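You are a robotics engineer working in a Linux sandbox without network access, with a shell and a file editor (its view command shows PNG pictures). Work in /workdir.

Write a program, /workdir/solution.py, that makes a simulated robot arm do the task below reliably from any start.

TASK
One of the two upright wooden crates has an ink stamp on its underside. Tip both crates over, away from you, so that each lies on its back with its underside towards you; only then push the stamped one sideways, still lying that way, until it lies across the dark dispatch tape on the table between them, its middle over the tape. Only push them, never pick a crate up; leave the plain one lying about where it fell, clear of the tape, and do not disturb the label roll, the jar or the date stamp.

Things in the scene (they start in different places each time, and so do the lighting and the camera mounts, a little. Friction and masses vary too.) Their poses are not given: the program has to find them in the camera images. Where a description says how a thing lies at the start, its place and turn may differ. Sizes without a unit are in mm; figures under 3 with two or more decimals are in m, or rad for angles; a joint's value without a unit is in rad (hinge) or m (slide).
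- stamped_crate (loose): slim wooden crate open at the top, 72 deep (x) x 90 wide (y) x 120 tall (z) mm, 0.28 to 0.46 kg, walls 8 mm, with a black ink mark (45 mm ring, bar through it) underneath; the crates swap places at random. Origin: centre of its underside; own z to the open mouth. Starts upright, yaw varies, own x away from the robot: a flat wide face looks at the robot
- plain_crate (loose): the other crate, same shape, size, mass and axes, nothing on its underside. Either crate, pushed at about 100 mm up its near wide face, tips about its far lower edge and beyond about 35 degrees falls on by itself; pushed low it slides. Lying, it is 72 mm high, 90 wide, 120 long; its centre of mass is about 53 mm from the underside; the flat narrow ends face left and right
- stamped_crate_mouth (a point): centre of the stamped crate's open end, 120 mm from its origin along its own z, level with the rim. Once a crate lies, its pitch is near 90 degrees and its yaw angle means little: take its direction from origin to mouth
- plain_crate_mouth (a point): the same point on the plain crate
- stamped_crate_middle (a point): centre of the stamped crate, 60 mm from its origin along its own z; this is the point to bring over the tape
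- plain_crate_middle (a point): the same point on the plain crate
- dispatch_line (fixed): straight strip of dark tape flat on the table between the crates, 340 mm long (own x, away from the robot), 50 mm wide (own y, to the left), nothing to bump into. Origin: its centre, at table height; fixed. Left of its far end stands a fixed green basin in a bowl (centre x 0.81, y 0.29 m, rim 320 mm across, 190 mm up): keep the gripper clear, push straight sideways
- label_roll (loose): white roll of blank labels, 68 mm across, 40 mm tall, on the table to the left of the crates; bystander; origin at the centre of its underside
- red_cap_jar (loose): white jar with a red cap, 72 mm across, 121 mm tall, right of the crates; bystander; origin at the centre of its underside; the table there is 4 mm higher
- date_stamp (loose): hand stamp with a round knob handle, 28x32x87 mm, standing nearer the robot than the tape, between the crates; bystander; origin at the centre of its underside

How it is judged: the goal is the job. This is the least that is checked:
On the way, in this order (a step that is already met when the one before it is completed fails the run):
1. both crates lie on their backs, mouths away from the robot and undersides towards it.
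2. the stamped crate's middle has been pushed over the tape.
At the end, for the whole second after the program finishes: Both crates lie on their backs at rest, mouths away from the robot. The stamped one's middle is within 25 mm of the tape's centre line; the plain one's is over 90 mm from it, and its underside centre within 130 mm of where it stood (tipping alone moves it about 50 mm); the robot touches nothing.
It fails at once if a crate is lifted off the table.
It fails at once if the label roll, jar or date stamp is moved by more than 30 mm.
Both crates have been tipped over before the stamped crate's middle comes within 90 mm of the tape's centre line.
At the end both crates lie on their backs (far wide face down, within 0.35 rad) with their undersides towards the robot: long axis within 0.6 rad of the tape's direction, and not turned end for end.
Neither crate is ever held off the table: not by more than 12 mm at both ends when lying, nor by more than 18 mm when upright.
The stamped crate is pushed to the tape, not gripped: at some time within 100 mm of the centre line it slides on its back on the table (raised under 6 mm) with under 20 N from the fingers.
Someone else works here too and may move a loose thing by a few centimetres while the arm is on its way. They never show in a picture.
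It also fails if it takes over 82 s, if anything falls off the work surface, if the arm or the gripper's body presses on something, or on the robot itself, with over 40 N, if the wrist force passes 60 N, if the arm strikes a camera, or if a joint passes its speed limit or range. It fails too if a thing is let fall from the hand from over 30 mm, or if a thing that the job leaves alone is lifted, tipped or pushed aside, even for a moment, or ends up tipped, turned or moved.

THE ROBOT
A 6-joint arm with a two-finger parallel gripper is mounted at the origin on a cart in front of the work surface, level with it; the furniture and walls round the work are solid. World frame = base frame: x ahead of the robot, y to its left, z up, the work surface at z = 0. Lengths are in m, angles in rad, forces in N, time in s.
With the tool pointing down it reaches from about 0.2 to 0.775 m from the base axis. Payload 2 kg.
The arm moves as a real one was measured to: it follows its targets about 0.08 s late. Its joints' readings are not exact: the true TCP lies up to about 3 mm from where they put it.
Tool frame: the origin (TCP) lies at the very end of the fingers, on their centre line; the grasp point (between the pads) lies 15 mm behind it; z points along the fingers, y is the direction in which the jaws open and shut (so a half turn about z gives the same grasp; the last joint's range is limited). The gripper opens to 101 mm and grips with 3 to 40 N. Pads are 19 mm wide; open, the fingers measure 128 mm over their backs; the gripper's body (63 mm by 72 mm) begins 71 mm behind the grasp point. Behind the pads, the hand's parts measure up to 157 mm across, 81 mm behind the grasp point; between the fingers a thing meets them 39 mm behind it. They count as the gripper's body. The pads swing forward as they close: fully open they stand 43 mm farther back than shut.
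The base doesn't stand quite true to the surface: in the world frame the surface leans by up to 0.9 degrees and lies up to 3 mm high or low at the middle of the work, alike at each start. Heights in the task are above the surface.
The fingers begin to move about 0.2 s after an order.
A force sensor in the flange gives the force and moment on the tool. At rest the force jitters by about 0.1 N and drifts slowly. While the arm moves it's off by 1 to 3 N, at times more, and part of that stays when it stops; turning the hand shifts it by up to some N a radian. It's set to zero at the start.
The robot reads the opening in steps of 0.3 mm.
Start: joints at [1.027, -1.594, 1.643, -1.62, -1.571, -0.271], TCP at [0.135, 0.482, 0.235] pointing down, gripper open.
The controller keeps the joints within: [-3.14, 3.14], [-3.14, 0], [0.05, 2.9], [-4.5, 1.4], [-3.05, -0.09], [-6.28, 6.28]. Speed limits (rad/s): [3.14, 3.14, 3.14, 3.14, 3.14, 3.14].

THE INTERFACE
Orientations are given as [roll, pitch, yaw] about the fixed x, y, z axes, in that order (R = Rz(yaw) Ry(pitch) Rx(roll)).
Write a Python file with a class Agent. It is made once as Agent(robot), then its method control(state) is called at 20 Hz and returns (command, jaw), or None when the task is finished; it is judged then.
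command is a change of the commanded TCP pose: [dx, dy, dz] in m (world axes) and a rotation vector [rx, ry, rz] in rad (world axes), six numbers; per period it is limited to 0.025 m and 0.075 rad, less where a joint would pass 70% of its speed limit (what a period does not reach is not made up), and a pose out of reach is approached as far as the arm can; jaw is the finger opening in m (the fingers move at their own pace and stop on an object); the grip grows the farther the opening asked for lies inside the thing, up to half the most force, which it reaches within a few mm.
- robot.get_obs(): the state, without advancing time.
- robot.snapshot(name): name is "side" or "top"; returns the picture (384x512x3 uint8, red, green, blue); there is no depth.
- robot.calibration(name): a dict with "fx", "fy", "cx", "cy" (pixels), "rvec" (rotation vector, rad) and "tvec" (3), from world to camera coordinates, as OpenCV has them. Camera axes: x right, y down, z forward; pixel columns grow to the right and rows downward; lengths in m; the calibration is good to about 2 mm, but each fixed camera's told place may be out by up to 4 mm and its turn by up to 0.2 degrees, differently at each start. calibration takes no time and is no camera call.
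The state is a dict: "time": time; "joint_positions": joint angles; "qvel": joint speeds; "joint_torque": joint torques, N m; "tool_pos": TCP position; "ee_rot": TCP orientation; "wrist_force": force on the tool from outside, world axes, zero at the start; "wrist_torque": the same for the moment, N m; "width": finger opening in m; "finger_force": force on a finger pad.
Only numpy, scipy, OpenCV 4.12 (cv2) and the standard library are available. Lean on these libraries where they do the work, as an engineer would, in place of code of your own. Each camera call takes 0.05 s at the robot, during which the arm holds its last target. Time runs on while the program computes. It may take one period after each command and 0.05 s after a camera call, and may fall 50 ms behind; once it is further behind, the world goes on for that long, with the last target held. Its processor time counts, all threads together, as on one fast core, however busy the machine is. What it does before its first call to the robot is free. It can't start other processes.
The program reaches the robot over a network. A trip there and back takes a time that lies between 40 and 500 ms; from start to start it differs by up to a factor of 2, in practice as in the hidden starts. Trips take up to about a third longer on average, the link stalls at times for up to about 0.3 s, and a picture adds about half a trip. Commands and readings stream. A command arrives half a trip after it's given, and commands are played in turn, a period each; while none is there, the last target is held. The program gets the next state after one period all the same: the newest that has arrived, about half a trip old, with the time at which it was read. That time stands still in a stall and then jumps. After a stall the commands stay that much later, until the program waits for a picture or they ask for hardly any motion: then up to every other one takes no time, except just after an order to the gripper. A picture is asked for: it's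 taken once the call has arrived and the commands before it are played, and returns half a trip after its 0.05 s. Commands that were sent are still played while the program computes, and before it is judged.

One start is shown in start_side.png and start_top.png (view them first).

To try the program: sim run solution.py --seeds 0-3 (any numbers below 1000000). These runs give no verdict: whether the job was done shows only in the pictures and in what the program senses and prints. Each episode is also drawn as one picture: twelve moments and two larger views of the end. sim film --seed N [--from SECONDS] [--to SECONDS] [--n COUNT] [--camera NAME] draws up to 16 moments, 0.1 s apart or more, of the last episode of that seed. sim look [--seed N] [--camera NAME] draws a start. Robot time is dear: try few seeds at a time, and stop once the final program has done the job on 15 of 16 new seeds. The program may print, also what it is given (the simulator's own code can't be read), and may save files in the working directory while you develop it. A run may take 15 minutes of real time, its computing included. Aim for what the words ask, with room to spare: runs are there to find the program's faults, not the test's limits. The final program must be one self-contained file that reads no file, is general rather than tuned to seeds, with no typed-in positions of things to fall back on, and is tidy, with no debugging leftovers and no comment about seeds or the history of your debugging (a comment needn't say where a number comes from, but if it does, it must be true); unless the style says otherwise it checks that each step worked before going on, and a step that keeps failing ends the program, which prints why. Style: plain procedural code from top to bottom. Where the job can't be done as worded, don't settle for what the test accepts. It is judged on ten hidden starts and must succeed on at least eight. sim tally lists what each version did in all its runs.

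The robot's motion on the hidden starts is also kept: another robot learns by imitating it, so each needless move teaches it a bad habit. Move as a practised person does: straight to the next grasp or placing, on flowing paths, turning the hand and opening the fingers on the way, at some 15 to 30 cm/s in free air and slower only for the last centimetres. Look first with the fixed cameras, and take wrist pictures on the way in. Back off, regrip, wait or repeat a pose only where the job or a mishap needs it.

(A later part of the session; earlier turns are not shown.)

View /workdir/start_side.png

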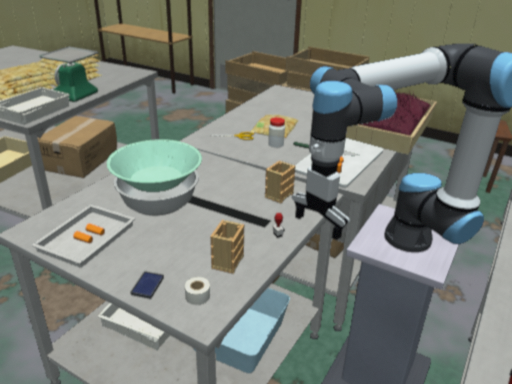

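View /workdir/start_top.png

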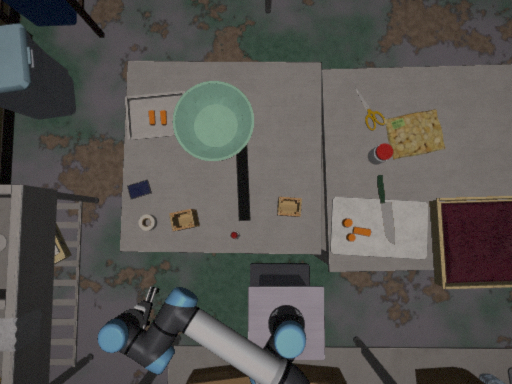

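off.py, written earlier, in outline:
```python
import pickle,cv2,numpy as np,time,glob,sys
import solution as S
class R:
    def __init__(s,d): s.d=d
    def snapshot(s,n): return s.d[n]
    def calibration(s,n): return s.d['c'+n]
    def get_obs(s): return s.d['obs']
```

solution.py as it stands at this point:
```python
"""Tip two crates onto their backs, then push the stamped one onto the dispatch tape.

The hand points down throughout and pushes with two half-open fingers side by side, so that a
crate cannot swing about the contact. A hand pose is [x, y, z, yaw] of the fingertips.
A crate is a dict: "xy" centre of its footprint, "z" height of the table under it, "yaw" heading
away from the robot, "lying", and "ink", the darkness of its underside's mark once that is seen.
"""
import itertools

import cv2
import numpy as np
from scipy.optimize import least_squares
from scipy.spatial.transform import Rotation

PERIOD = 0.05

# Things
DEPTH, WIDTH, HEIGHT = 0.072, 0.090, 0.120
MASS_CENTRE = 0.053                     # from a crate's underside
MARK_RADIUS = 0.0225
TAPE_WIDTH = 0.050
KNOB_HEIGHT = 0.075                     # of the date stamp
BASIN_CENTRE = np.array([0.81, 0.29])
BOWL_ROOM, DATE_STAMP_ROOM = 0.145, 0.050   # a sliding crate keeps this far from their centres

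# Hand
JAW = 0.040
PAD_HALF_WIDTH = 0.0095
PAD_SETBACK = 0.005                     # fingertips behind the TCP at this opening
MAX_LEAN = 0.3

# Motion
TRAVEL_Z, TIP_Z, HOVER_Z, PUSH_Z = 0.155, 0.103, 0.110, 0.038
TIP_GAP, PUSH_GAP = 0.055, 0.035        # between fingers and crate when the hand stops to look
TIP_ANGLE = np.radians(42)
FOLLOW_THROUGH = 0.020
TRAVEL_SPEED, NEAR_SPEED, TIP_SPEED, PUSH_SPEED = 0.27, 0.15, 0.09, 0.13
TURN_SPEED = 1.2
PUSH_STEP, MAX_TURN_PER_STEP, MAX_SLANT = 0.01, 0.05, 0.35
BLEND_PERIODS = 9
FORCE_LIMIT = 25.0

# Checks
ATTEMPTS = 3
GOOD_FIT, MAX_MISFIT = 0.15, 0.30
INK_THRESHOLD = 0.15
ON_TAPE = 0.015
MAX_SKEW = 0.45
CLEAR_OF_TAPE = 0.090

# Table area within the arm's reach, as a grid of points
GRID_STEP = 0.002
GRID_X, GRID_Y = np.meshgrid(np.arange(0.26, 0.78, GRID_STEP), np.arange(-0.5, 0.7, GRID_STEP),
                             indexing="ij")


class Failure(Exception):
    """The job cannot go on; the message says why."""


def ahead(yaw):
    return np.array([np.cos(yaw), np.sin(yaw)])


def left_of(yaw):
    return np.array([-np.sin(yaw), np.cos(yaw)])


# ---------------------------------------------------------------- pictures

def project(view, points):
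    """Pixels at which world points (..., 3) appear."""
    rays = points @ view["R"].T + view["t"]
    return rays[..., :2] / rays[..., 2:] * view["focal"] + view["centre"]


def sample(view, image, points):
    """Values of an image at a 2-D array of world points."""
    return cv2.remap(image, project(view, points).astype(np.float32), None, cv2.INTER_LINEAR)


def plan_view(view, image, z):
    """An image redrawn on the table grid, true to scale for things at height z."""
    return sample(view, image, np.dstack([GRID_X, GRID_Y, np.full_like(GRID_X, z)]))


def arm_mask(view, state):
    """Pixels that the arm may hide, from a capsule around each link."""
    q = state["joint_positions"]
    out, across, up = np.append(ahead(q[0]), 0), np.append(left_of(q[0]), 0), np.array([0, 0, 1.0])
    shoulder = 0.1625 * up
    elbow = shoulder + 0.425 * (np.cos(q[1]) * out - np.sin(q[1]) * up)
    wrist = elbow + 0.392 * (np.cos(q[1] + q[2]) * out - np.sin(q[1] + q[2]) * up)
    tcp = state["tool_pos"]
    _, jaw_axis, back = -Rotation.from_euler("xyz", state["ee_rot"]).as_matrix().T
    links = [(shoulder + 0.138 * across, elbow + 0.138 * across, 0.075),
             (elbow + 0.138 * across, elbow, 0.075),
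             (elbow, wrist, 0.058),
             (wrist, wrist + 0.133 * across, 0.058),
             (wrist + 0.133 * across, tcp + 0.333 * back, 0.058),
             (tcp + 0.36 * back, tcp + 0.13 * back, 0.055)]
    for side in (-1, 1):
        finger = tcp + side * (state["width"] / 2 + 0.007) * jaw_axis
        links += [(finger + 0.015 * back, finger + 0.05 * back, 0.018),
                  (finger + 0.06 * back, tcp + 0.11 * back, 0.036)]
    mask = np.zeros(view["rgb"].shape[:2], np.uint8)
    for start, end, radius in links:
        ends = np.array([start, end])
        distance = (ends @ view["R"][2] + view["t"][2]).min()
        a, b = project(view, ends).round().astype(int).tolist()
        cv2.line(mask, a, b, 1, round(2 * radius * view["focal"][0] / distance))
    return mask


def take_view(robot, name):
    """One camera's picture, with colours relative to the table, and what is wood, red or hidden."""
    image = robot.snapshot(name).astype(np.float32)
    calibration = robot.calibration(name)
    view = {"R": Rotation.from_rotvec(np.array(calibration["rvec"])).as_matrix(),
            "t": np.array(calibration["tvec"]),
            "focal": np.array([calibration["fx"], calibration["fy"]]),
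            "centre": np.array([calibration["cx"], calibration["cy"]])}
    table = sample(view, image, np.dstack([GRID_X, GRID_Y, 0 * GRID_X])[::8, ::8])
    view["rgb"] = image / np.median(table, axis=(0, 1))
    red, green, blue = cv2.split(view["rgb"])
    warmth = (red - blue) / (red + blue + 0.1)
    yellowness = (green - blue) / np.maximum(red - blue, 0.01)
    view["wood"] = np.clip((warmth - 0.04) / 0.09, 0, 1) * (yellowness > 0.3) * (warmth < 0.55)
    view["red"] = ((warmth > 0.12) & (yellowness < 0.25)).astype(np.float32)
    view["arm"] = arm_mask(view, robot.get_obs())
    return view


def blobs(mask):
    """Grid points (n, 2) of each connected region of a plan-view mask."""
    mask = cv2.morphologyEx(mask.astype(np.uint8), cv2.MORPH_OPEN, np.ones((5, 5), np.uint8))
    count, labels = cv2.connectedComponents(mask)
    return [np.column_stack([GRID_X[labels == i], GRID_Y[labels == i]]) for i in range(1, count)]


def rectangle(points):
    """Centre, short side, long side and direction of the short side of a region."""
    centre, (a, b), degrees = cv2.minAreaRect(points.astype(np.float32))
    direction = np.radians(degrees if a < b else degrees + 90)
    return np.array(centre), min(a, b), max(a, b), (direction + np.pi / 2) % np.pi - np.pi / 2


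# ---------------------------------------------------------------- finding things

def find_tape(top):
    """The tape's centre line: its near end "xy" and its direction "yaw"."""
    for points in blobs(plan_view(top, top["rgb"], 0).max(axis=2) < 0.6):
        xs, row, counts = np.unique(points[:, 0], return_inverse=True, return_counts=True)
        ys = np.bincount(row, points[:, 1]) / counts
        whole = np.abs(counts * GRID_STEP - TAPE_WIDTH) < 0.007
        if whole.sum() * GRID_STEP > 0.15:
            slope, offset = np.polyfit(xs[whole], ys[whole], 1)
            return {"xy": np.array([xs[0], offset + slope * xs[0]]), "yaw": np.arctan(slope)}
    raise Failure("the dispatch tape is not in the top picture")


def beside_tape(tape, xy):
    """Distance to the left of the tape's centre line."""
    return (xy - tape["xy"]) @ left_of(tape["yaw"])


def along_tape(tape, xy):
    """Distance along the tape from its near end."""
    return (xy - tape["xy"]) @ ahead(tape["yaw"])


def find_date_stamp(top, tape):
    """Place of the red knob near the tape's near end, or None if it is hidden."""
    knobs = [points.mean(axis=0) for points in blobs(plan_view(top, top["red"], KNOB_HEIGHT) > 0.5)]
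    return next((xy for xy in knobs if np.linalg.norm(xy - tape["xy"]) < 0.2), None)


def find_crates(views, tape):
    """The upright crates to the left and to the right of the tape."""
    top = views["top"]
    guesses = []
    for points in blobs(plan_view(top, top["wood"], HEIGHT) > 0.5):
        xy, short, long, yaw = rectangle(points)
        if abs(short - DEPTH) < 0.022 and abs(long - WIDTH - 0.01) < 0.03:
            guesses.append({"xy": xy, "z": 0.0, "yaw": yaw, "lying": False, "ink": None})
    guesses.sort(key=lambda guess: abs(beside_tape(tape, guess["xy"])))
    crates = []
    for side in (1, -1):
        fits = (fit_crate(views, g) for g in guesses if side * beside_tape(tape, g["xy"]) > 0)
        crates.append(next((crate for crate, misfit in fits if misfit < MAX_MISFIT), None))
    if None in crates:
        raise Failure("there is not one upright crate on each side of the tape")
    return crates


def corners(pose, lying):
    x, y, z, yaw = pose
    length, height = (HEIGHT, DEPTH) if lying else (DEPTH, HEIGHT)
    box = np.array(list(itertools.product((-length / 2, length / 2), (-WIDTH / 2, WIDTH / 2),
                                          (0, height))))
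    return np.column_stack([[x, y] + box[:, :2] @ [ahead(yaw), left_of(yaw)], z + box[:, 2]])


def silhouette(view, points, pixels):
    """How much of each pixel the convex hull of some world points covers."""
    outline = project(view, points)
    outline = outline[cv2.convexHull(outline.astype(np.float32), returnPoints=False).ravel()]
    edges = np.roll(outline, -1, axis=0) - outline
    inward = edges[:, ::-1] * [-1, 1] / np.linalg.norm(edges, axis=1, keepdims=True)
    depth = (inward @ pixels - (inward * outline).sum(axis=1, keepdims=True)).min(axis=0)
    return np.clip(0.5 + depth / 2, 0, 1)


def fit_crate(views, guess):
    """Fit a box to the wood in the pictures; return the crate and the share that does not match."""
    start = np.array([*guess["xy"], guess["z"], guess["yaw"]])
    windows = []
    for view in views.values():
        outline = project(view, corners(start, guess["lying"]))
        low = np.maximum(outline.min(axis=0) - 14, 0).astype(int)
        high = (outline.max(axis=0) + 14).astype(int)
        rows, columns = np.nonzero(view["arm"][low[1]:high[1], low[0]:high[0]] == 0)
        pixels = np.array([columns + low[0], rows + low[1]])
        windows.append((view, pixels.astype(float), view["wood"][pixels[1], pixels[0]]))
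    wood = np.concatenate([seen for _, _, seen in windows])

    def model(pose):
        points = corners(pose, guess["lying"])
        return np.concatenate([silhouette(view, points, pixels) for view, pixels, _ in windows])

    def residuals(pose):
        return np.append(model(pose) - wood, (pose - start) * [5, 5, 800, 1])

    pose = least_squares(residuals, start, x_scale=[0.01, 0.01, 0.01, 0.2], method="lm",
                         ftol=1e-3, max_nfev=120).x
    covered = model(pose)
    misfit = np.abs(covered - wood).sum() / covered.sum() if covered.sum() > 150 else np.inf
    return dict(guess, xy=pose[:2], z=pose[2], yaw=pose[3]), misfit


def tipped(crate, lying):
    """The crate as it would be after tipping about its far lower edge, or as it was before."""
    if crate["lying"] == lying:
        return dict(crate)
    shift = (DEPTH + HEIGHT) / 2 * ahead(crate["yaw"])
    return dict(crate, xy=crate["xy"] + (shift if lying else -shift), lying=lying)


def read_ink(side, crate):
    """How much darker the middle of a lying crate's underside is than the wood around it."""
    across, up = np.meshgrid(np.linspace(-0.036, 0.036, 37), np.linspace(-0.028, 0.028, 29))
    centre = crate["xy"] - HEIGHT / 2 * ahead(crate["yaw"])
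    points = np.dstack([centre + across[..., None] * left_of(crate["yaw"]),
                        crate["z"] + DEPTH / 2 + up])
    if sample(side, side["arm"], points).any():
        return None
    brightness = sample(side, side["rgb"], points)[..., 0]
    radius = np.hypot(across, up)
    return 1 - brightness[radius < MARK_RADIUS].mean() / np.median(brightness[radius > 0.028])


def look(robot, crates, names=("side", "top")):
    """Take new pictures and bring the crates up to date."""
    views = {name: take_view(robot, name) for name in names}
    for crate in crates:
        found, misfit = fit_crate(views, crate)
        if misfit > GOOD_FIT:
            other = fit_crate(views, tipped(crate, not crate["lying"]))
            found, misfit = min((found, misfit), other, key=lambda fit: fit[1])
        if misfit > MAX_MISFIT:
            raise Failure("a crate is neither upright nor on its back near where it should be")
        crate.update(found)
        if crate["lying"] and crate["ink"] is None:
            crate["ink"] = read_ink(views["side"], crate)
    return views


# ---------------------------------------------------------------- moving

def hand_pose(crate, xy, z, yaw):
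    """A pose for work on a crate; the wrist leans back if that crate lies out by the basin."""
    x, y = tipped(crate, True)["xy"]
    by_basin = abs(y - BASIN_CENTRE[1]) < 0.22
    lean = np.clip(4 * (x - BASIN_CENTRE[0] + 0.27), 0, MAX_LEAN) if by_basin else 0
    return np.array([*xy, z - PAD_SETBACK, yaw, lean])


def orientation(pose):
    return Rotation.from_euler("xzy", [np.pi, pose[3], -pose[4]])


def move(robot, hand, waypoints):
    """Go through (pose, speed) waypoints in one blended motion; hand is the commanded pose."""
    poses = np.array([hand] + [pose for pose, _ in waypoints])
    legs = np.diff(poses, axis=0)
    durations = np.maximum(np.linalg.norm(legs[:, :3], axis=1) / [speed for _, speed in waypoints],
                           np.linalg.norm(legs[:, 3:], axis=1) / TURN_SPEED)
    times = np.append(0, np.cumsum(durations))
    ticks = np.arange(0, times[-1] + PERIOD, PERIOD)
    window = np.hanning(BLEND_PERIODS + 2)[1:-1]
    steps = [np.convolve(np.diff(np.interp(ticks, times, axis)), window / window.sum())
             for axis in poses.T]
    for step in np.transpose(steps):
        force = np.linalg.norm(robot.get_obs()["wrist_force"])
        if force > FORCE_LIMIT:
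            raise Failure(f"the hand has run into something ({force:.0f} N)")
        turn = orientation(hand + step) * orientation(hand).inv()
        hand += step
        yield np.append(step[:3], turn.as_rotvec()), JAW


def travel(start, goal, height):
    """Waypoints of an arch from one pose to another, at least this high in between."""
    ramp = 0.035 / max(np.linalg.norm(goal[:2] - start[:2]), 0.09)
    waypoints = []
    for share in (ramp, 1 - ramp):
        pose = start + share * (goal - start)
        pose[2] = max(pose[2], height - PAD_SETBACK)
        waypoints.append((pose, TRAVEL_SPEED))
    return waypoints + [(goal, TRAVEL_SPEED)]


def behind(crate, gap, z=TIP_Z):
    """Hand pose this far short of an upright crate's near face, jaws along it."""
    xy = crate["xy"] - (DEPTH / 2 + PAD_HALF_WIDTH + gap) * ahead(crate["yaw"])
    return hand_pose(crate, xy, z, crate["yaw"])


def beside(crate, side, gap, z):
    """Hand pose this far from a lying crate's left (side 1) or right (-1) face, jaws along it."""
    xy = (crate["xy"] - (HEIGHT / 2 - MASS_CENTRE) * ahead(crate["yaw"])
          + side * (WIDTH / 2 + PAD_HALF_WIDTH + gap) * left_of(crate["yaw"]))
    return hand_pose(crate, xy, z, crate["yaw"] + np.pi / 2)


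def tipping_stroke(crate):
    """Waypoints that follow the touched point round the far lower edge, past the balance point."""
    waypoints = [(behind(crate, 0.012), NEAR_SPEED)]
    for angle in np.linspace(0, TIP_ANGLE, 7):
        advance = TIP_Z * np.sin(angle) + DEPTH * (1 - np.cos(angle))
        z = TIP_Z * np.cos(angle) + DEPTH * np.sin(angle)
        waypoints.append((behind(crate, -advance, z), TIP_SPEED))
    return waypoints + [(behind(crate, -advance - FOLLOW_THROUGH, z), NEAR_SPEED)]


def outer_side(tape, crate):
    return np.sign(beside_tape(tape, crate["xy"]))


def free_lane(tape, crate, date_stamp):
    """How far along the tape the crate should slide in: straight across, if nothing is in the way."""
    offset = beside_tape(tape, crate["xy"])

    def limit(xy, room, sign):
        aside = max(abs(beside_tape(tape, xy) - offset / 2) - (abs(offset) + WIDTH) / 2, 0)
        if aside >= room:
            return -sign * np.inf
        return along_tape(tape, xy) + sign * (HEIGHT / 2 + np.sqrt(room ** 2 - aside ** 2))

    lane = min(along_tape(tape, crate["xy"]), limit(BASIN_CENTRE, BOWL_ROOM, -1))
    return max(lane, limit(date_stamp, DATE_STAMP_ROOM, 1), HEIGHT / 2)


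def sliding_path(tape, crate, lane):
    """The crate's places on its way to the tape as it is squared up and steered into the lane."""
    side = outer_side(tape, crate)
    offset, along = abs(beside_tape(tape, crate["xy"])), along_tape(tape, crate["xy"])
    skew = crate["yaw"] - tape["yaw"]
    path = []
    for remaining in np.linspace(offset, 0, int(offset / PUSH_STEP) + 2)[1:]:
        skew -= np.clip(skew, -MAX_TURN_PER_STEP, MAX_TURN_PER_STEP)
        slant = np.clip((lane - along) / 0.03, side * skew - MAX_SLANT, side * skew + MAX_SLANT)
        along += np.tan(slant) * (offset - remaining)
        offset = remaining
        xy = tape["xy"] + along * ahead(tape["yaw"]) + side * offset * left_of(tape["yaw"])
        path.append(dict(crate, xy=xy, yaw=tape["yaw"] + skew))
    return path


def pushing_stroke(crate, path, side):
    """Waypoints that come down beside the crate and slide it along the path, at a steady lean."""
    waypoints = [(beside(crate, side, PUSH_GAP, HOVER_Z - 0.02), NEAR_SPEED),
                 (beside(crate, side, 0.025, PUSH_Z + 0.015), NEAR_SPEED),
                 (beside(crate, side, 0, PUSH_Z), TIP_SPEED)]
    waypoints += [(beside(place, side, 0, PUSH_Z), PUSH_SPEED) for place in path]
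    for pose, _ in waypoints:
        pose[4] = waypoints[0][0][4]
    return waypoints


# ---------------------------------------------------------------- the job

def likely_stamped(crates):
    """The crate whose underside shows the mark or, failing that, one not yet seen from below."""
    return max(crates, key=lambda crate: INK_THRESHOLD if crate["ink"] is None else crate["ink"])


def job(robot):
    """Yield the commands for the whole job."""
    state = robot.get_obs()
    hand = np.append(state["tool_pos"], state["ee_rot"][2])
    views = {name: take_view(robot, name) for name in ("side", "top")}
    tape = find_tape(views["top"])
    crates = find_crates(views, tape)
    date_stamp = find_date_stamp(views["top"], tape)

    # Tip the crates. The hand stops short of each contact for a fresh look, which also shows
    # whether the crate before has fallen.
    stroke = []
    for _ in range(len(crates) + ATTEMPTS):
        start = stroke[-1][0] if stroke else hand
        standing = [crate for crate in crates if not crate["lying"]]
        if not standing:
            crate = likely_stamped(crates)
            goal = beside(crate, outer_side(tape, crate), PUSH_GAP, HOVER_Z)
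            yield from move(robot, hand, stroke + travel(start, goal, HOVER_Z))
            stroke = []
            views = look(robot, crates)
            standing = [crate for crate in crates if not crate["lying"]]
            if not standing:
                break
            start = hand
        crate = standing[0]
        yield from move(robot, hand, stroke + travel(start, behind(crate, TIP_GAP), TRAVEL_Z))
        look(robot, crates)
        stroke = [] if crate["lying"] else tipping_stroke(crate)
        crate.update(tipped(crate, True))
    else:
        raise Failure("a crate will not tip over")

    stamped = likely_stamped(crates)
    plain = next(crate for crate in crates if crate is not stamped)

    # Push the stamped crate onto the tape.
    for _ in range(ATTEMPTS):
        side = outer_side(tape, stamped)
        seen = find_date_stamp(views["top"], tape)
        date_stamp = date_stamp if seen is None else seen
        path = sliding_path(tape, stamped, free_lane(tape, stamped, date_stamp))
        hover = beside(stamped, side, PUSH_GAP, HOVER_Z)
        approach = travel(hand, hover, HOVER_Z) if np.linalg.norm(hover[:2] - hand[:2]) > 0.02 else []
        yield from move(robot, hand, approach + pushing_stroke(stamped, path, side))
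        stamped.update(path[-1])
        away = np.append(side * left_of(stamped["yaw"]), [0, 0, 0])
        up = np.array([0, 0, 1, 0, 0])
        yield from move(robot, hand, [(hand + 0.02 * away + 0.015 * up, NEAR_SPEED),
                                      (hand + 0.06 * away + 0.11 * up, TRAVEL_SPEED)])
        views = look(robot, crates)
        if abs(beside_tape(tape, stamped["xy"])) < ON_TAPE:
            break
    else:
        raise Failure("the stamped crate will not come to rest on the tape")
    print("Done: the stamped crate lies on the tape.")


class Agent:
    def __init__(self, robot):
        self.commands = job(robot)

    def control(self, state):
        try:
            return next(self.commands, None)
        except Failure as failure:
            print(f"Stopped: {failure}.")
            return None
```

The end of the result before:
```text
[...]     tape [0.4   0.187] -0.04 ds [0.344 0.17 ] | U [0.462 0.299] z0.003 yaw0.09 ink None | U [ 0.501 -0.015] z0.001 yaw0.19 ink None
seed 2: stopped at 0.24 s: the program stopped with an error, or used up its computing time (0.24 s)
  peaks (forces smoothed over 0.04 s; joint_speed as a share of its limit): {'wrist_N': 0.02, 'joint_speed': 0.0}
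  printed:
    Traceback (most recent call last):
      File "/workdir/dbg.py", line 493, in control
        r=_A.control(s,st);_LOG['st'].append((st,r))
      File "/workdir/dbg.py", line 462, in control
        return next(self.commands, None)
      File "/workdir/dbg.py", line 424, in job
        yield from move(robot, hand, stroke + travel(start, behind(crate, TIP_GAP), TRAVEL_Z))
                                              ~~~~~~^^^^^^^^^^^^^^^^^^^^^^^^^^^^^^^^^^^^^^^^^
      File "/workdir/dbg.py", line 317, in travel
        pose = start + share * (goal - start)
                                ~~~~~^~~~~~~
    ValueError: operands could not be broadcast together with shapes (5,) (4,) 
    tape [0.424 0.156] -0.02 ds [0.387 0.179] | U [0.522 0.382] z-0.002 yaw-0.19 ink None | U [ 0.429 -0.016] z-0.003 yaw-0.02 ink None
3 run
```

```bash
cd /workdir; sed -i 's/hand = np.append(state\["tool_pos"\], state\["ee_rot"\]\[2\])/hand = np.array([*state["tool_pos"], state["ee_rot"][2], 0])/' solution.py; cat solution.py hooks.py > dbg.py; sim run dbg.py --seeds 0-1
```

```text
seed 0: ran (16.52 s, 0.06 s of it while the program computed)
  peaks (forces smoothed over 0.04 s; joint_speed as a share of its limit): {'wrist_N': 9.02, 'joint_speed': 0.41}
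  printed:
    tape [0.432 0.169] 0.08 ds [0.379 0.141] | U [0.531 0.423] z-0.005 yaw0.03 ink None | U [ 0.48 -0.09] z-0.004 yaw-0.17 ink None
    t2.0 cpu0.07 U [0.531 0.422] z-0.007 yaw0.04 ink None d[ 1. -1.] off0.244 | U [ 0.48 -0.09] z-0.008 yaw-0.18 ink None d[ 1. -0.] off-0.263 [0.07, 0.09]
    t6.6 cpu0.09 L [0.629 0.426] z-0.007 yaw0.02 ink 0.01 d[ 2. -0.] off0.239 | U [ 0.48  -0.091] z-0.011 yaw-0.19 ink None d[-0. -1.] off-0.263 [0.07, 0.08]
    t10.2 cpu0.08 L [0.629 0.426] z-0.007 yaw0.02 ink 0.01 d[-0. -0.] off0.239 | L [ 0.577 -0.111] z-0.014 yaw-0.19 ink 0.26 d[ 3. -3.] off-0.292 [0.07, 0.1]
    t14.9 cpu0.04 L [0.629 0.426] z-0.007 yaw0.02 ink 0.01 d[-0.  0.] off0.239 | L [0.554 0.179] z-0.012 yaw0.08 ink 0.26 d[1. 0.] off0.000 [0.07, 0.06]
    Done: the stamped crate lies on the tape.
    data/r_432_169.pkl
seed 1: ran (14.53 s, 0.2 s of it while the program computed)
  peaks (forces smoothed over 0.04 s; joint_speed as a share of its limit): {'wrist_N': 4.62, 'joint_speed': 0.22}
  printed:
    tape [0.4   0.187] -0.04 ds [0.344 0.17 ] | U [0.462 0.299] z0.003 yaw0.09 ink None | U [ 0.501 -0.015] z0.001 yaw0.19 ink None
    t2.0 cpu0.16 U [0.462 0.3  ] z0.005 yaw0.10 ink None d[-0.  1.] off0.115 | U [ 0.502 -0.014] z0.001 yaw0.17 ink None d[1. 1.] off-0.197 [0.06, 0.25, 0.65]
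    t5.8 cpu0.09 L [0.56  0.309] z0.007 yaw0.09 ink 0.32 d[ 2. -0.] off0.128 | U [ 0.5   -0.015] z0.001 yaw0.19 ink None d[-1. -1.] off-0.198 [0.07, 0.06]
    t9.5 cpu0.07 L [0.559 0.309] z0.008 yaw0.09 ink 0.32 d[-1.  0.] off0.128 | L [0.598 0.002] z0.003 yaw0.17 ink 0.12 d[ 4. -1.] off-0.178 [0.14, 0.09]
    t12.8 cpu0.14 L [0.554 0.181] z0.008 yaw-0.04 ink 0.32 d[0. 0.] off0.000 | L [0.598 0.002] z0.003 yaw0.17 ink 0.12 d[0. 0.] off-0.178 [0.6, 0.55]
    Stopped: a crate is neither upright nor on its back near where it should be.
    data/r_400_187.pkl
seed 0 drawn, picture: /workdir/pics/film_13_0.png
seed 1 drawn, picture: /workdir/pics/film_13_1.png
2 run
```

View /workdir/pics/film_13_0.png

```bash
cd /workdir; cat > lk.py <<'E'
from off import *
def load(n):
    L=pickle.load(open(n,'rb'))
    for l in L['looks']:
        for v in l[0].values():
            for k in('rgb','wood','red'): v[k]=v[k].astype(np.float32)
    return L
if __name__=='__main__':
  rows=[]
  for n in sys.argv[1:]:
    L=load(f'data/r_{n}.pkl')
    a=[draw(l[0],l[2]) for l in L['looks'][1:]]
    rows+=[np.hstack([x[260:560,280:760] for x in a]),np.hstack([x[230:530,1024+260:1024+740] for x in a])]
  w=max(r.shape[1] for r in rows)
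  cv2.imwrite('a.png',np.vstack([np.pad(r,((0,0),(0,w-r.shape[1]),(0,0))) for r in rows]))
E
python3 lk.py 432_169 400_187
```

View /workdir/a.png

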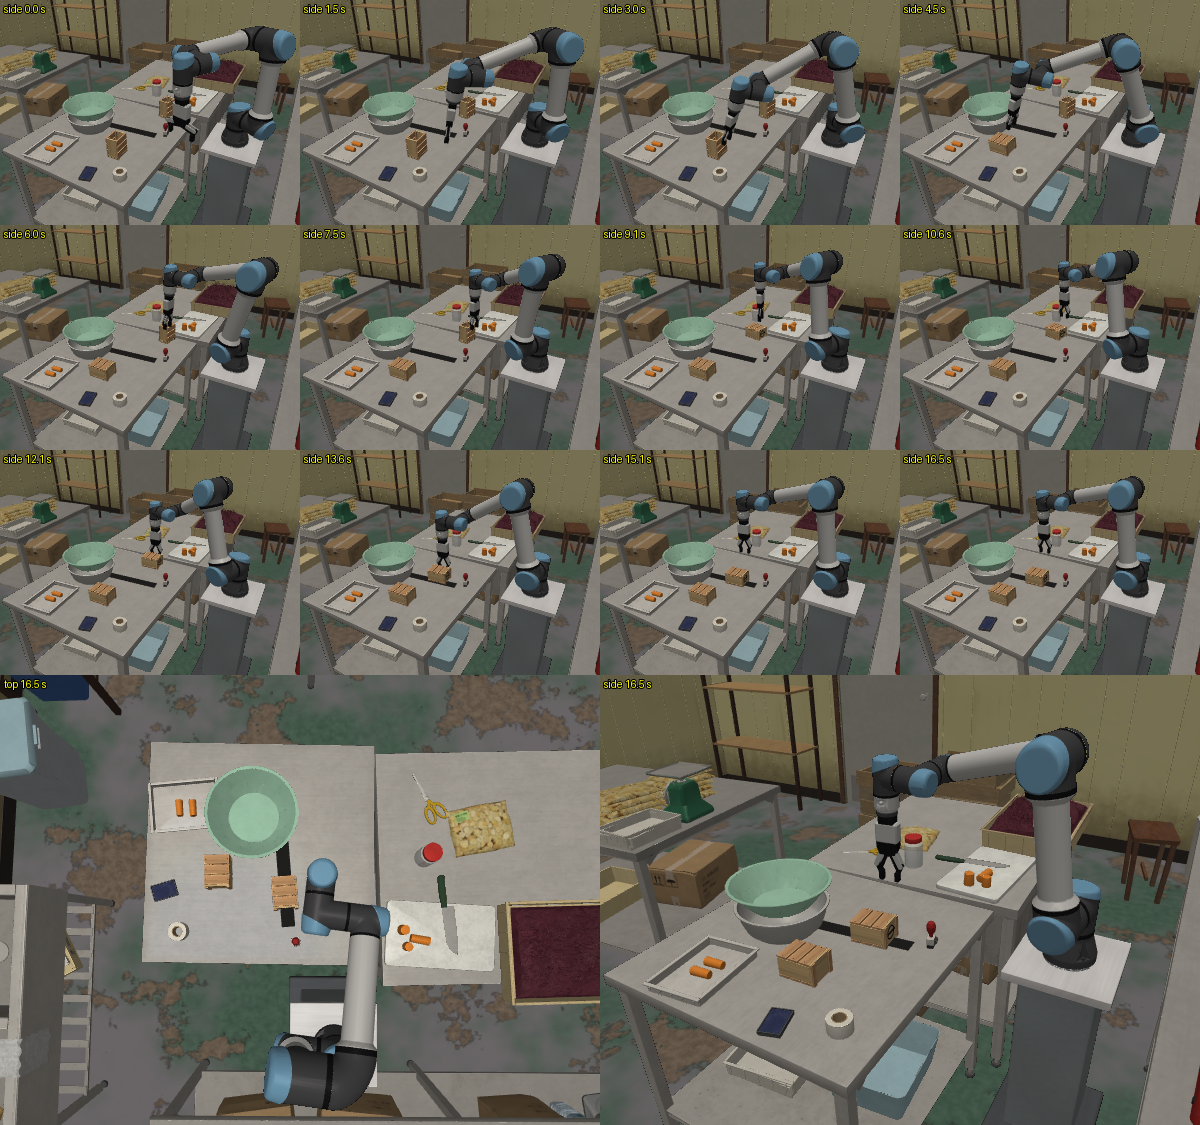

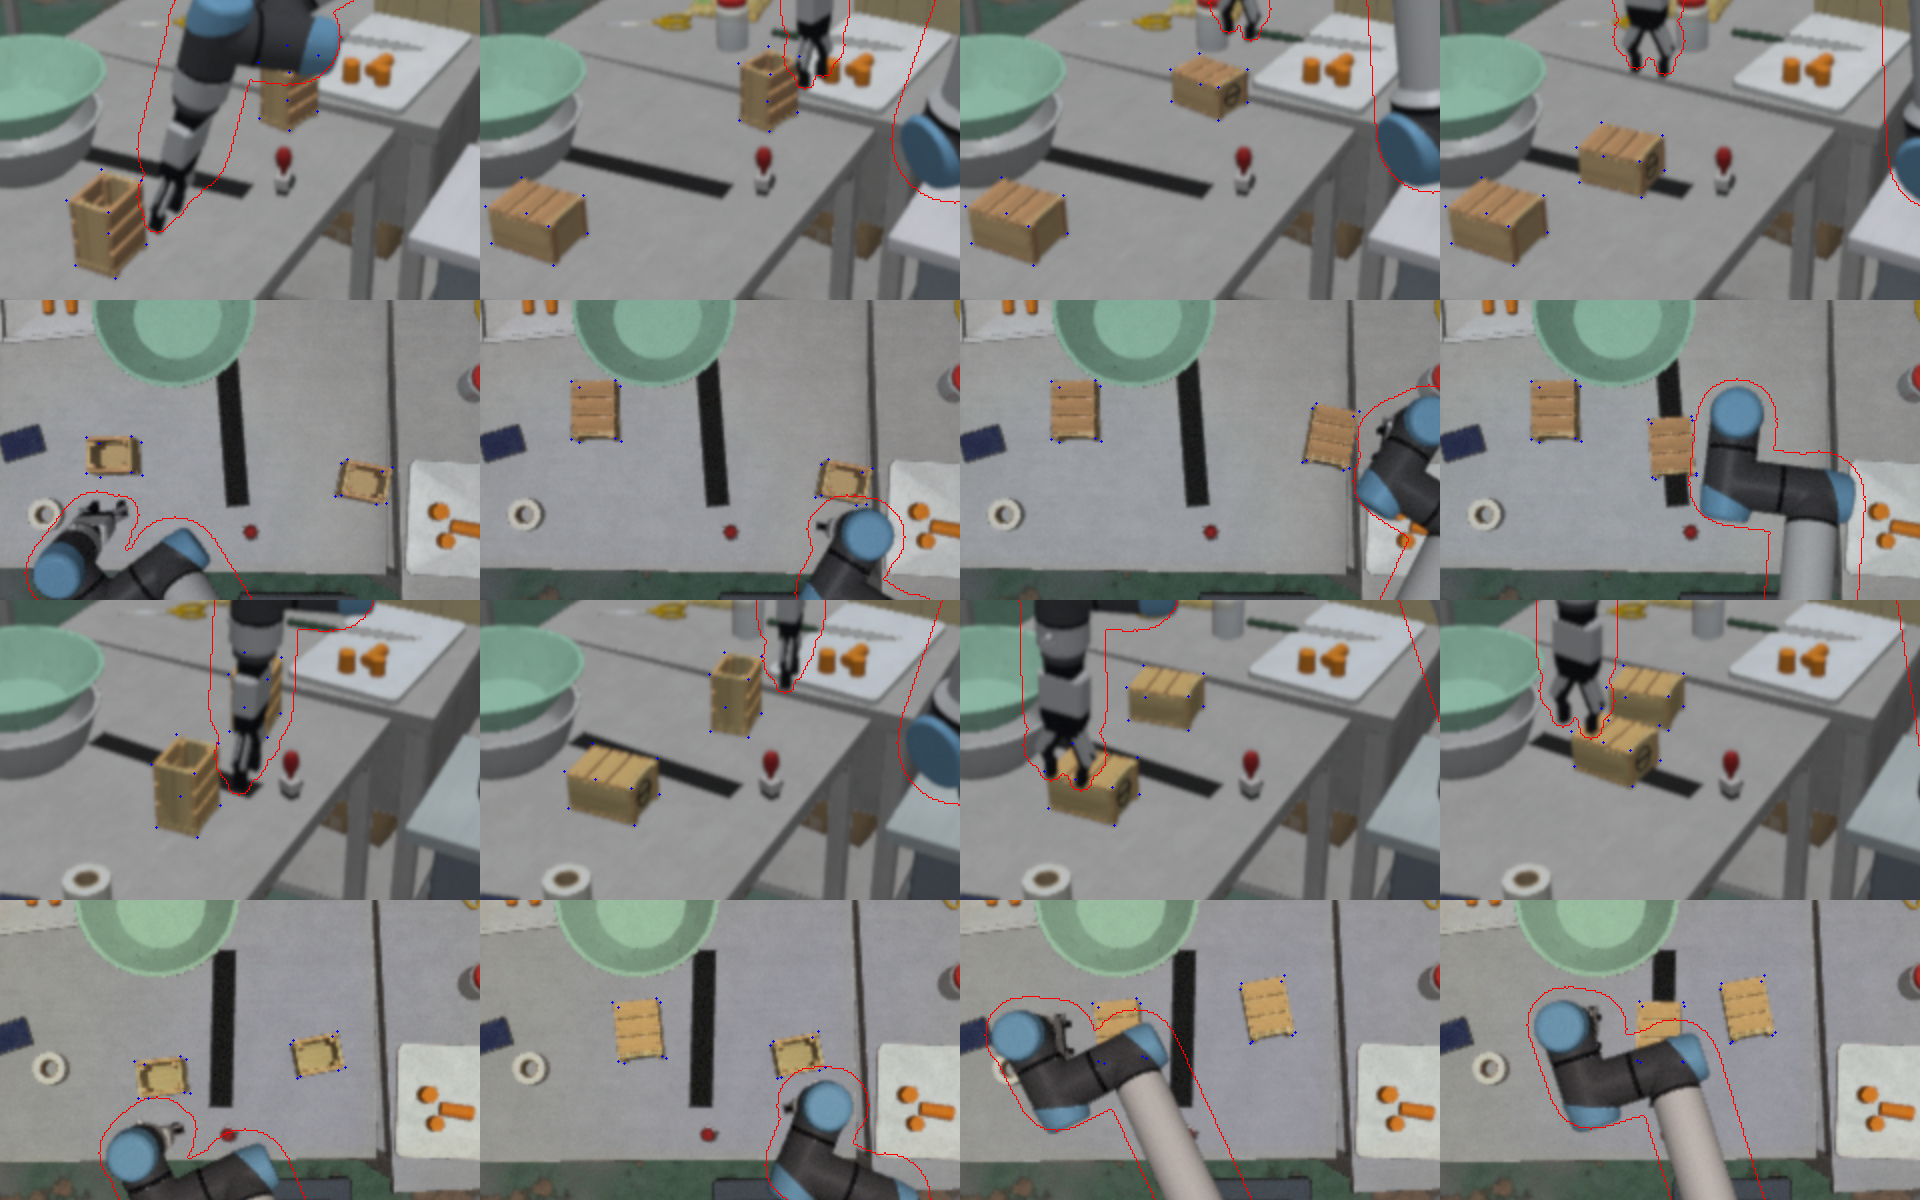

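```bash
cd /workdir; cat > pl.py <<'E'
from lk import *
out=[]
for n in sys.argv[1:]:
    L=load(f'data/r_{n}.pkl');st=[s for s,_ in L['st']]
    t=np.array([s['time'] for s in st]);F=np.array([s['wrist_force'] for s in st]);P=np.array([s['tool_pos'] for s in st])
    im=np.full((300,1800,3),255,np.uint8)
    def pl(y,c): cv2.polylines(im,[np.c_[t*100,y].astype(np.int32)],False,c)
    for k in range(-10,11,5): cv2.line(im,(0,100-k*9),(1800,100-k*9),(220,220,220))
    for k in range(18): cv2.putText(im,str(k),(k*100,295),0,.4,(0,0,0))
    for k,c in enumerate([(0,0,255),(0,160,0),(255,0,0)]): pl(100-F[:,k]*9,c)
    pl(290-P[:,2]*500,(0,0,0));pl(290-np.r_[0,np.linalg.norm(np.diff(P,axis=0),axis=1)/np.maximum(np.diff(t),.01)]*300,(200,0,200))
    out.append(im)
cv2.imwrite('a.png',np.vstack(out))
E
python3 pl.py 432_169 400_187; sim film --seed 0 --from 2.9 --to 4.6 --n 12 --camera side
```

View /workdir/a.png

```text
picture: /workdir/pics/part_0_0.png
```

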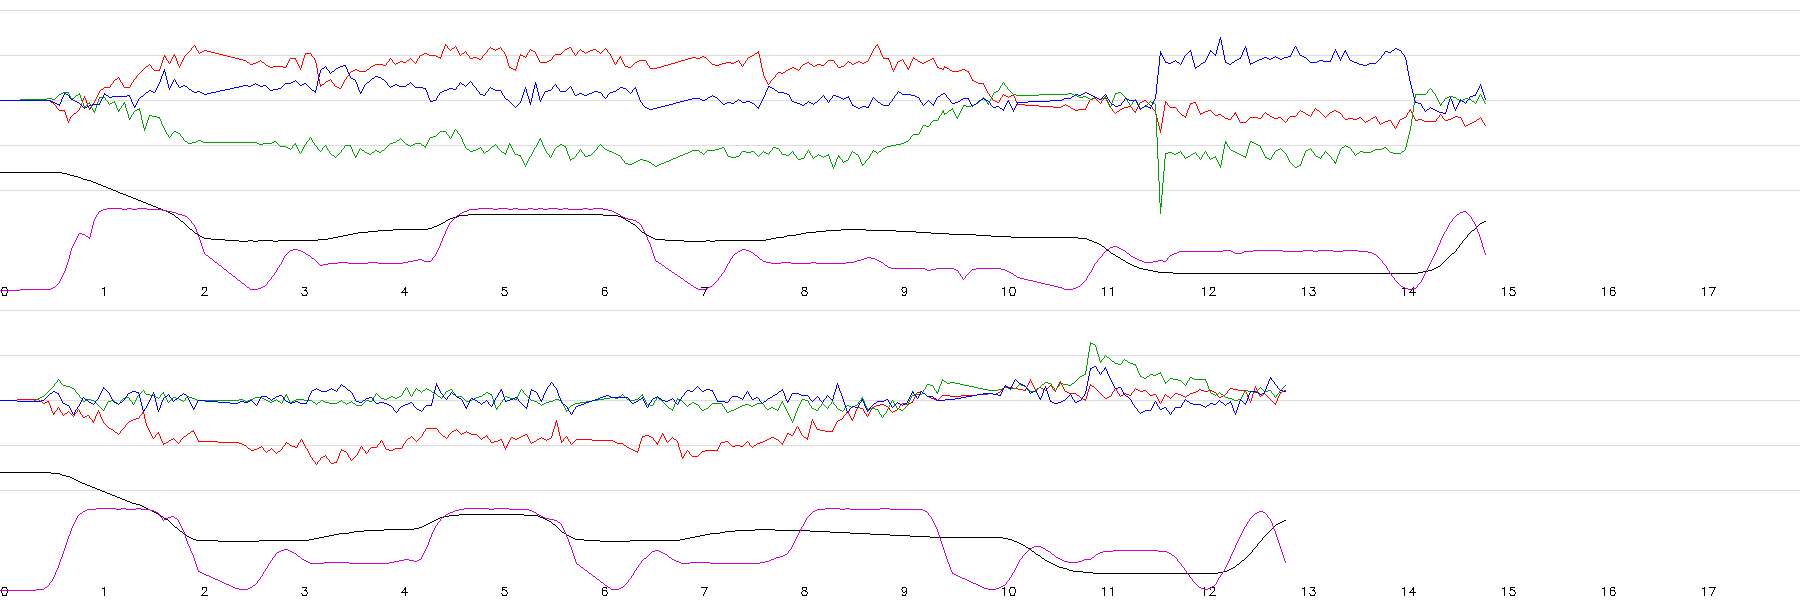

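```bash
cd /workdir; cat > ed.py <<'E'
s=open('solution.py').read()
def rep(a,b):
    global s
    assert s.count(a)==1,a
    s=s.replace(a,b)
rep('''def fit_crate(views, guess):
    """Fit a box to the wood in the pictures; return the crate and the share that does not match."""
    start = np.array([*guess["xy"], guess["z"], guess["yaw"]])
''','''def pose_of(crate):
    return np.array([*crate["xy"], crate["z"], crate["yaw"]])


def fit_crate(views, guess, other=None):
    """Fit a box to the wood in the pictures; return the crate and the share that does not match.

    Pixels that belong to the arm or to the other crate are left out.
    """
    start = pose_of(guess)
''')
rep('''        rows, columns = np.nonzero(view["arm"][low''','''        skip = view["arm"].copy()
        if other is not None:
            outline = project(view, corners(pose_of(other), other["lying"]))
            hull = cv2.convexHull(outline.round().astype(np.int32))
            cv2.fillConvexPoly(skip, hull, 1)
            cv2.polylines(skip, [hull], True, 1, 3)
        rows, columns = np.nonzero(skip[low''')
a=s.index('def look(');b=s.index('# ---------------------------------------------------------------- moving')
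s=s[:a]+'''def look(robot, crates):
    """Take new pictures and bring the crates up to date."""
    views = {name: take_view(robot, name) for name in ("side", "top")}
    for crate, other in (crates, crates[::-1]):
        found, misfit = fit_crate(views, crate, other)
        if misfit > GOOD_FIT:
            second = fit_crate(views, tipped(crate, not crate["lying"]), other)
            found, misfit = min((found, misfit), second, key=lambda fit: fit[1])
        if misfit > MAX_MISFIT:
            raise Failure("a crate is neither upright nor on its back near where it should be")
        crate.update(found)
        if crate["lying"] and crate["ink"] is None:
            crate["ink"] = read_ink(views["side"], crate)
    return views


'''+s[b:]
rep('''def move(robot, hand, waypoints):
    """Go through (pose, speed) waypoints in one blended motion; hand is the commanded pose."""
''','''def move(robot, hand, waypoints, give=0.0):
    """Go through (pose, speed) waypoints in one blended motion; hand is the commanded pose.

    The hand rises by up to `give` while it is pressing down, so that it cannot wedge a crate
    against a table that slopes upward.
    """
''')
rep('''    for step in np.transpose(steps):
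        force = np.linalg.norm(robot.get_obs()["wrist_force"])
        if force > FORCE_LIMIT:
            raise Failure(f"the hand has run into something ({force:.0f} N)")
''','''    unloaded = robot.get_obs()["wrist_force"].copy()
    for step in np.transpose(steps):
        force = robot.get_obs()["wrist_force"] - unloaded
        if np.linalg.norm(force) > FORCE_LIMIT:
            raise Failure(f"the hand has run into something ({np.linalg.norm(force):.0f} N)")
        if force[2] > PRESSING_FORCE and give > 0 and hand[2] < PUSH_Z + 0.005:
            step[2] += GIVE_STEP
            give -= GIVE_STEP
''')
rep('FORCE_LIMIT = 25.0','FORCE_LIMIT, PRESSING_FORCE = 25.0, 3.0\nGIVE_STEP, MAX_GIVE = 0.0003, 0.006')
rep('TRAVEL_Z, TIP_Z, HOVER_Z, PUSH_Z = 0.155, 0.103, 0.110, 0.038','TRAVEL_Z, HOVER_Z, PUSH_Z = 0.155, 0.110, 0.038\nRUN_UP_Z, TIP_Z = 0.095, 0.102          # the fingers are already rising when they meet the crate')
rep('def behind(crate, gap, z=TIP_Z):','def behind(crate, gap, z=RUN_UP_Z):')
a=s.index('def sliding_path(');b=s.index('class Agent')
s=s[:a]+'''def sliding_path(tape, crate, target, lane):
    """The crate's places on its way to `target` beside the tape, squared up and steered into lane."""
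    offset, along = beside_tape(tape, crate["xy"]), along_tape(tape, crate["xy"])
    side, skew = np.sign(offset - target), crate["yaw"] - tape["yaw"]
    offsets, step = np.linspace(offset, target, int(abs(target - offset) / PUSH_STEP) + 2, retstep=True)
    path = []
    for offset in offsets[1:]:
        skew -= np.clip(skew, -MAX_TURN_PER_STEP, MAX_TURN_PER_STEP)
        slant = np.clip((lane - along) / 0.03, side * skew - MAX_SLANT, side * skew + MAX_SLANT)
        along += np.tan(slant) * abs(step)
        xy = tape["xy"] + along * ahead(tape["yaw"]) + offset * left_of(tape["yaw"])
        path.append(dict(crate, xy=xy, yaw=tape["yaw"] + skew))
    return path


def slide(robot, hand, tape, crate, target, lane):
    """Come down beside a lying crate, push it to `target` beside the tape and lift the hand away."""
    side = np.sign(beside_tape(tape, crate["xy"]) - target)
    path = sliding_path(tape, crate, target, lane)
    hover = beside(crate, side, PUSH_GAP, HOVER_Z)
    approach = travel(hand, hover, HOVER_Z) if np.linalg.norm(hover[:2] - hand[:2]) > 0.02 else []
    stroke = [(beside(crate, side, PUSH_GAP - 0.005, PUSH_Z + 0.02), NEAR_SPEED),
              (beside(crate, side, 0.018, PUSH_Z), NEAR_SPEED),
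              (beside(crate, side, 0, PUSH_Z), TIP_SPEED)]
    stroke += [(beside(place, side, 0, PUSH_Z), PUSH_SPEED) for place in path]
    for pose, _ in stroke:
        pose[4] = hover[4]
    yield from move(robot, hand, approach + stroke, MAX_GIVE)
    crate.update(path[-1])
    away, up = np.append(side * left_of(crate["yaw"]), [0, 0, 0]), np.array([0, 0, 1, 0, 0])
    yield from move(robot, hand, [(hand + 0.015 * away + 0.005 * up, NEAR_SPEED),
                                  (hand + 0.05 * away + 0.10 * up, TRAVEL_SPEED)])


# ---------------------------------------------------------------- the job

def likely_stamped(crates):
    """The crate whose underside shows the mark or, failing that, one not yet seen from below."""
    return max(crates, key=lambda crate: INK_THRESHOLD if crate["ink"] is None else crate["ink"])


def job(robot):
    """Yield the commands for the whole job."""
    state = robot.get_obs()
    hand = np.array([*state["tool_pos"], state["ee_rot"][2], 0])
    views = {name: take_view(robot, name) for name in ("side", "top")}
    tape = find_tape(views["top"])
    crates = find_crates(views, tape)
    date_stamp = find_date_stamp(views["top"], tape)

    # Tip the crates. The hand stops short of each contact for a fresh look, which also shows
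    # whether the crate before has fallen.
    stroke = []
    for _ in range(len(crates) + ATTEMPTS):
        start = stroke[-1][0] if stroke else hand
        standing = [crate for crate in crates if not crate["lying"]]
        if not standing:
            crate = likely_stamped(crates)
            goal = beside(crate, outer_side(tape, crate), PUSH_GAP, HOVER_Z)
            yield from move(robot, hand, stroke + travel(start, goal, HOVER_Z))
            stroke = []
            views = look(robot, crates)
            standing = [crate for crate in crates if not crate["lying"]]
            if not standing:
                break
            start = hand
        crate = standing[0]
        yield from move(robot, hand, stroke + travel(start, behind(crate, TIP_GAP), TRAVEL_Z))
        look(robot, crates)
        stroke = [] if crate["lying"] else tipping_stroke(crate)
        crate.update(tipped(crate, True))
    else:
        raise Failure("a crate will not tip over")

    stamped = likely_stamped(crates)
    plain = next(crate for crate in crates if crate is not stamped)

    # Push the stamped crate onto the tape, first making room if the plain one fell too close.
    for pushes in range(ATTEMPTS + 2):
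        crowded = abs(beside_tape(tape, plain["xy"])) < CLEAR_OF_TAPE
        if not crowded and abs(beside_tape(tape, stamped["xy"])) < ON_TAPE:
            break
        if pushes > ATTEMPTS:
            raise Failure("the crates will not stay where they are pushed")
        if crowded:
            target = outer_side(tape, plain) * (CLEAR_OF_TAPE + 0.02)
            yield from slide(robot, hand, tape, plain, target, along_tape(tape, plain["xy"]))
        else:
            seen = find_date_stamp(views["top"], tape)
            date_stamp = date_stamp if seen is None else seen
            yield from slide(robot, hand, tape, stamped, 0, free_lane(tape, stamped, date_stamp))
        views = look(robot, crates)
    print("Done: the stamped crate lies on the tape.")


'''+s[b:]
rep('CLEAR_OF_TAPE = 0.090','CLEAR_OF_TAPE = 0.100')
open('solution.py','w').write(s)
E
python3 ed.py; cat solution.py hooks.py > dbg.py; sim run dbg.py --seeds 2-5; sim run dbg.py --seeds 102;  sim run dbg.py --seeds 115
```

```text
seed 2: ran (15.27 s, 0.12 s of it while the program computed)
  peaks (forces smoothed over 0.04 s; joint_speed as a share of its limit): {'wrist_N': 6.42, 'joint_speed': 0.41}; upsets: ['stamped_crate was moved 19 mm at 5.5 s']
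  printed:
    tape [0.424 0.156] -0.02 ds [0.387 0.179] | U [0.522 0.382] z-0.002 yaw-0.19 ink None | U [ 0.429 -0.016] z-0.003 yaw-0.02 ink None
    t2.1 cpu0.06 U [0.522 0.381] z-0.002 yaw-0.19 ink None d[-0. -1.] off0.226 | U [ 0.432 -0.015] z-0.005 yaw0.03 ink None d[2. 1.] off-0.171 [0.06, 0.12]
    t6.2 cpu0.09 L [0.62  0.363] z-0.003 yaw-0.20 ink 0.04 d[ 4. -0.] off0.209 | U [ 0.449 -0.024] z-0.008 yaw0.02 ink None d[17. -9.] off-0.180 [0.05, 0.1]
    t9.9 cpu0.07 L [0.62  0.362] z-0.003 yaw-0.20 ink 0.04 d[ 0. -0.] off0.209 | L [ 0.548 -0.025] z-0.010 yaw0.01 ink 0.34 d[ 3. -3.] off-0.179 [0.05, 0.06]
    t13.7 cpu0.08 L [0.62  0.362] z-0.003 yaw-0.20 ink 0.04 d[ 0. -0.] off0.209 | L [0.551 0.159] z-0.009 yaw-0.02 ink 0.34 d[0. 5.] off0.005 [0.05, 0.05]
    Done: the stamped crate lies on the tape.
    data/r_424_156.pkl
seed 3: ran (15.14 s, 0.1 s of it while the program computed)
  peaks (forces smoothed over 0.04 s; joint_speed as a share of its limit): {'wrist_N': 2.86, 'joint_speed': 0.25}; upsets: ['stamped_crate was moved 25 mm at 1.1 s']
  printed:
    tape [0.404 0.13 ] -0.01 ds [0.409 0.147] | U [0.441 0.29 ] z0.002 yaw0.02 ink None | U [ 0.43  -0.044] z0.000 yaw0.05 ink None
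    t1.9 cpu0.07 U [0.428 0.312] z0.003 yaw0.03 ink None d[-13.  22.] off0.182 | U [ 0.431 -0.043] z-0.000 yaw0.05 ink None d[1. 1.] off-0.173 [0.05, 0.11]
    t5.8 cpu0.07 L [0.526 0.312] z0.003 yaw-0.01 ink 0.23 d[ 2. -3.] off0.184 | U [ 0.431 -0.044] z-0.000 yaw0.07 ink None d[-1. -0.] off-0.174 [0.06, 0.06]
    t9.7 cpu0.08 L [0.527 0.312] z0.004 yaw-0.02 ink 0.23 d[ 1. -1.] off0.183 | L [ 0.529 -0.04 ] z0.001 yaw0.05 ink 0.01 d[ 3. -2.] off-0.168 [0.06, 0.06]
    t13.5 cpu0.04 L [0.523 0.126] z0.003 yaw-0.01 ink 0.23 d[-1. -2.] off-0.002 | L [ 0.529 -0.039] z0.001 yaw0.05 ink 0.01 d[0. 1.] off-0.168 [0.05, 0.06]
    Done: the stamped crate lies on the tape.
    data/r_404_130.pkl
seed 4: ran (14.97 s, 0.06 s of it while the program computed)
  peaks (forces smoothed over 0.04 s; joint_speed as a share of its limit): {'wrist_N': 7.51, 'joint_speed': 0.41}
  printed:
    tape [0.414 0.199] -0.02 ds [0.37  0.193] | U [0.445 0.394] z0.003 yaw0.03 ink None | U [0.502 0.003] z-0.001 yaw0.03 ink None
    t1.9 cpu0.05 U [0.444 0.395] z0.004 yaw0.02 ink None d[-1.  0.] off0.196 | U [0.503 0.003] z-0.001 yaw0.03 ink None d[ 0. -0.] off-0.195 [0.05, 0.1]
    t5.8 cpu0.08 L [0.542 0.395] z0.003 yaw-0.01 ink 0.0 d[ 2. -2.] off0.197 | U [0.503 0.002] z-0.001 yaw0.03 ink None d[ 0. -0.] off-0.196 [0.06, 0.06]
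    t9.6 cpu0.07 L [0.542 0.395] z0.003 yaw-0.01 ink 0.0 d[ 0. -0.] off0.197 | L [0.6   0.001] z-0.001 yaw0.00 ink 0.2 d[ 2. -4.] off-0.195 [0.06, 0.06]
    t13.4 cpu0.06 L [0.542 0.395] z0.003 yaw-0.01 ink 0.0 d[ 0. -0.] off0.197 | L [0.604 0.201] z-0.000 yaw-0.02 ink 0.2 d[0. 5.] off0.005 [0.06, 0.06]
    Done: the stamped crate lies on the tape.
    data/r_414_199.pkl
seed 5: ran (14.82 s, 0.07 s of it while the program computed)
  peaks (forces smoothed over 0.04 s; joint_speed as a share of its limit): {'wrist_N': 3.57, 'joint_speed': 0.22}
  printed:
    tape [0.432 0.167] -0.02 ds [0.375 0.171] | U [0.479 0.282] z-0.001 yaw-0.18 ink None | U [ 0.474 -0.075] z-0.003 yaw-0.28 ink None
    t2.3 cpu0.06 U [0.479 0.281] z-0.001 yaw-0.18 ink None d[-0. -0.] off0.115 | U [ 0.476 -0.075] z-0.004 yaw-0.28 ink None d[2. 0.] off-0.241 [0.06, 0.13]
    t6.1 cpu0.08 L [0.576 0.264] z-0.001 yaw-0.19 ink 0.21 d[ 2. -0.] off0.100 | U [ 0.474 -0.075] z-0.004 yaw-0.28 ink None d[-2. -1.] off-0.241 [0.09, 0.08]
    t10.1 cpu0.06 L [0.575 0.264] z-0.000 yaw-0.20 ink 0.21 d[-1.  0.] off0.100 | L [ 0.57  -0.104] z-0.006 yaw-0.28 ink -0.06 d[ 3. -2.] off-0.268 [0.07, 0.09]
    t13.2 cpu0.05 L [0.574 0.166] z-0.002 yaw-0.02 ink 0.21 d[1. 2.] off0.002 | L [ 0.57  -0.104] z-0.006 yaw-0.29 ink -0.06 d[ 0. -0.] off-0.268 [0.06, 0.09]
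    Done: the stamped crate lies on the tape.
    data/r_432_167.pkl
seed 2 drawn, picture: /workdir/pics/film_17_2.png
seed 3 drawn, picture: /workdir/pics/film_17_3.png
seed 4 drawn, picture: /workdir/pics/film_17_4.png
seed 5 drawn, picture: /workdir/pics/film_17_5.png
4 run
seed 102: ran (14.11 s, 0.06 s of it while the program computed)
  peaks (forces smoothed over 0.04 s; joint_speed as a share of its limit): {'wrist_N': 4.23, 'joint_speed': 0.41}; upsets: ['stamped_crate was moved 26 mm at 4.8 s']
  printed:
    tape [0.414 0.09 ] 0.07 ds [0.385 0.169] | U [0.454 0.291] z0.004 yaw-0.09 ink None | U [0.464 0.006] z0.002 yaw0.23 ink None
    t2.0 cpu0.07 U [0.453 0.292] z0.005 yaw-0.08 ink None d[-0.  1.] off0.199 | U [0.465 0.008] z0.002 yaw0.12 ink None d[1. 2.] off-0.085 [0.08, 0.1]
    t5.8 cpu0.11 L [0.552 0.284] z0.006 yaw-0.12 ink 0.01 d[ 3. -1.] off0.184 | U [0.438 0.015] z0.002 yaw0.21 ink None d[-27.   7.] off-0.077 [0.09, 0.09]
    t9.4 cpu0.06 L [0.552 0.284] z0.007 yaw-0.12 ink 0.01 d[-0.  0.] off0.184 | L [0.536 0.033] z0.003 yaw0.17 ink 0.22 d[ 5. -2.] off-0.065 [0.09, 0.09]
    t12.2 cpu0.05 L [0.552 0.284] z0.007 yaw-0.12 ink 0.01 d[-0.  0.] off0.184 | L [0.532 0.1  ] z0.003 yaw0.08 ink 0.22 d[0. 2.] off0.002 [0.09, 0.08]
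    Done: the stamped crate lies on the tape.
    data/r_414_090.pkl
seed 102 drawn, picture: /workdir/pics/film_18_102.png
1 run
seed 115: ran (15.87 s, 0.11 s of it while the program computed)
  peaks (forces smoothed over 0.04 s; joint_speed as a share of its limit): {'wrist_N': 2.12, 'joint_speed': 0.21}
  printed:
    tape [0.412 0.103] -0.01 ds [0.392 0.146] | U [0.422 0.328] z0.002 yaw0.11 ink None | U [ 0.501 -0.07 ] z-0.001 yaw-0.25 ink None
    t1.9 cpu0.04 U [0.422 0.328] z0.003 yaw0.10 ink None d[-0.  0.] off0.225 | U [ 0.5  -0.07] z-0.001 yaw-0.24 ink None d[-1. -1.] off-0.173 [0.08, 0.08]
    t5.9 cpu0.06 L [0.52  0.334] z0.002 yaw0.07 ink 0.16 d[ 3. -3.] off0.232 | U [ 0.501 -0.07 ] z-0.002 yaw-0.24 ink None d[1. 1.] off-0.172 [0.08, 0.07]
    t10.1 cpu0.06 L [0.524 0.332] z0.002 yaw0.04 ink 0.16 d[ 4. -2.] off0.230 | L [ 0.598 -0.094] z-0.002 yaw-0.26 ink -0.02 d[ 4. -2.] off-0.195 [0.08, 0.08]
    t14.2 cpu0.05 L [0.518 0.103] z0.001 yaw-0.02 ink 0.16 d[-4.  1.] off0.001 | L [ 0.598 -0.094] z-0.004 yaw-0.25 ink -0.02 d[0. 0.] off-0.195 [0.06, 0.08]
    Done: the stamped crate lies on the tape.
    data/r_412_103.pkl
seed 115 drawn, picture: /workdir/pics/film_19_115.png
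1 run
```

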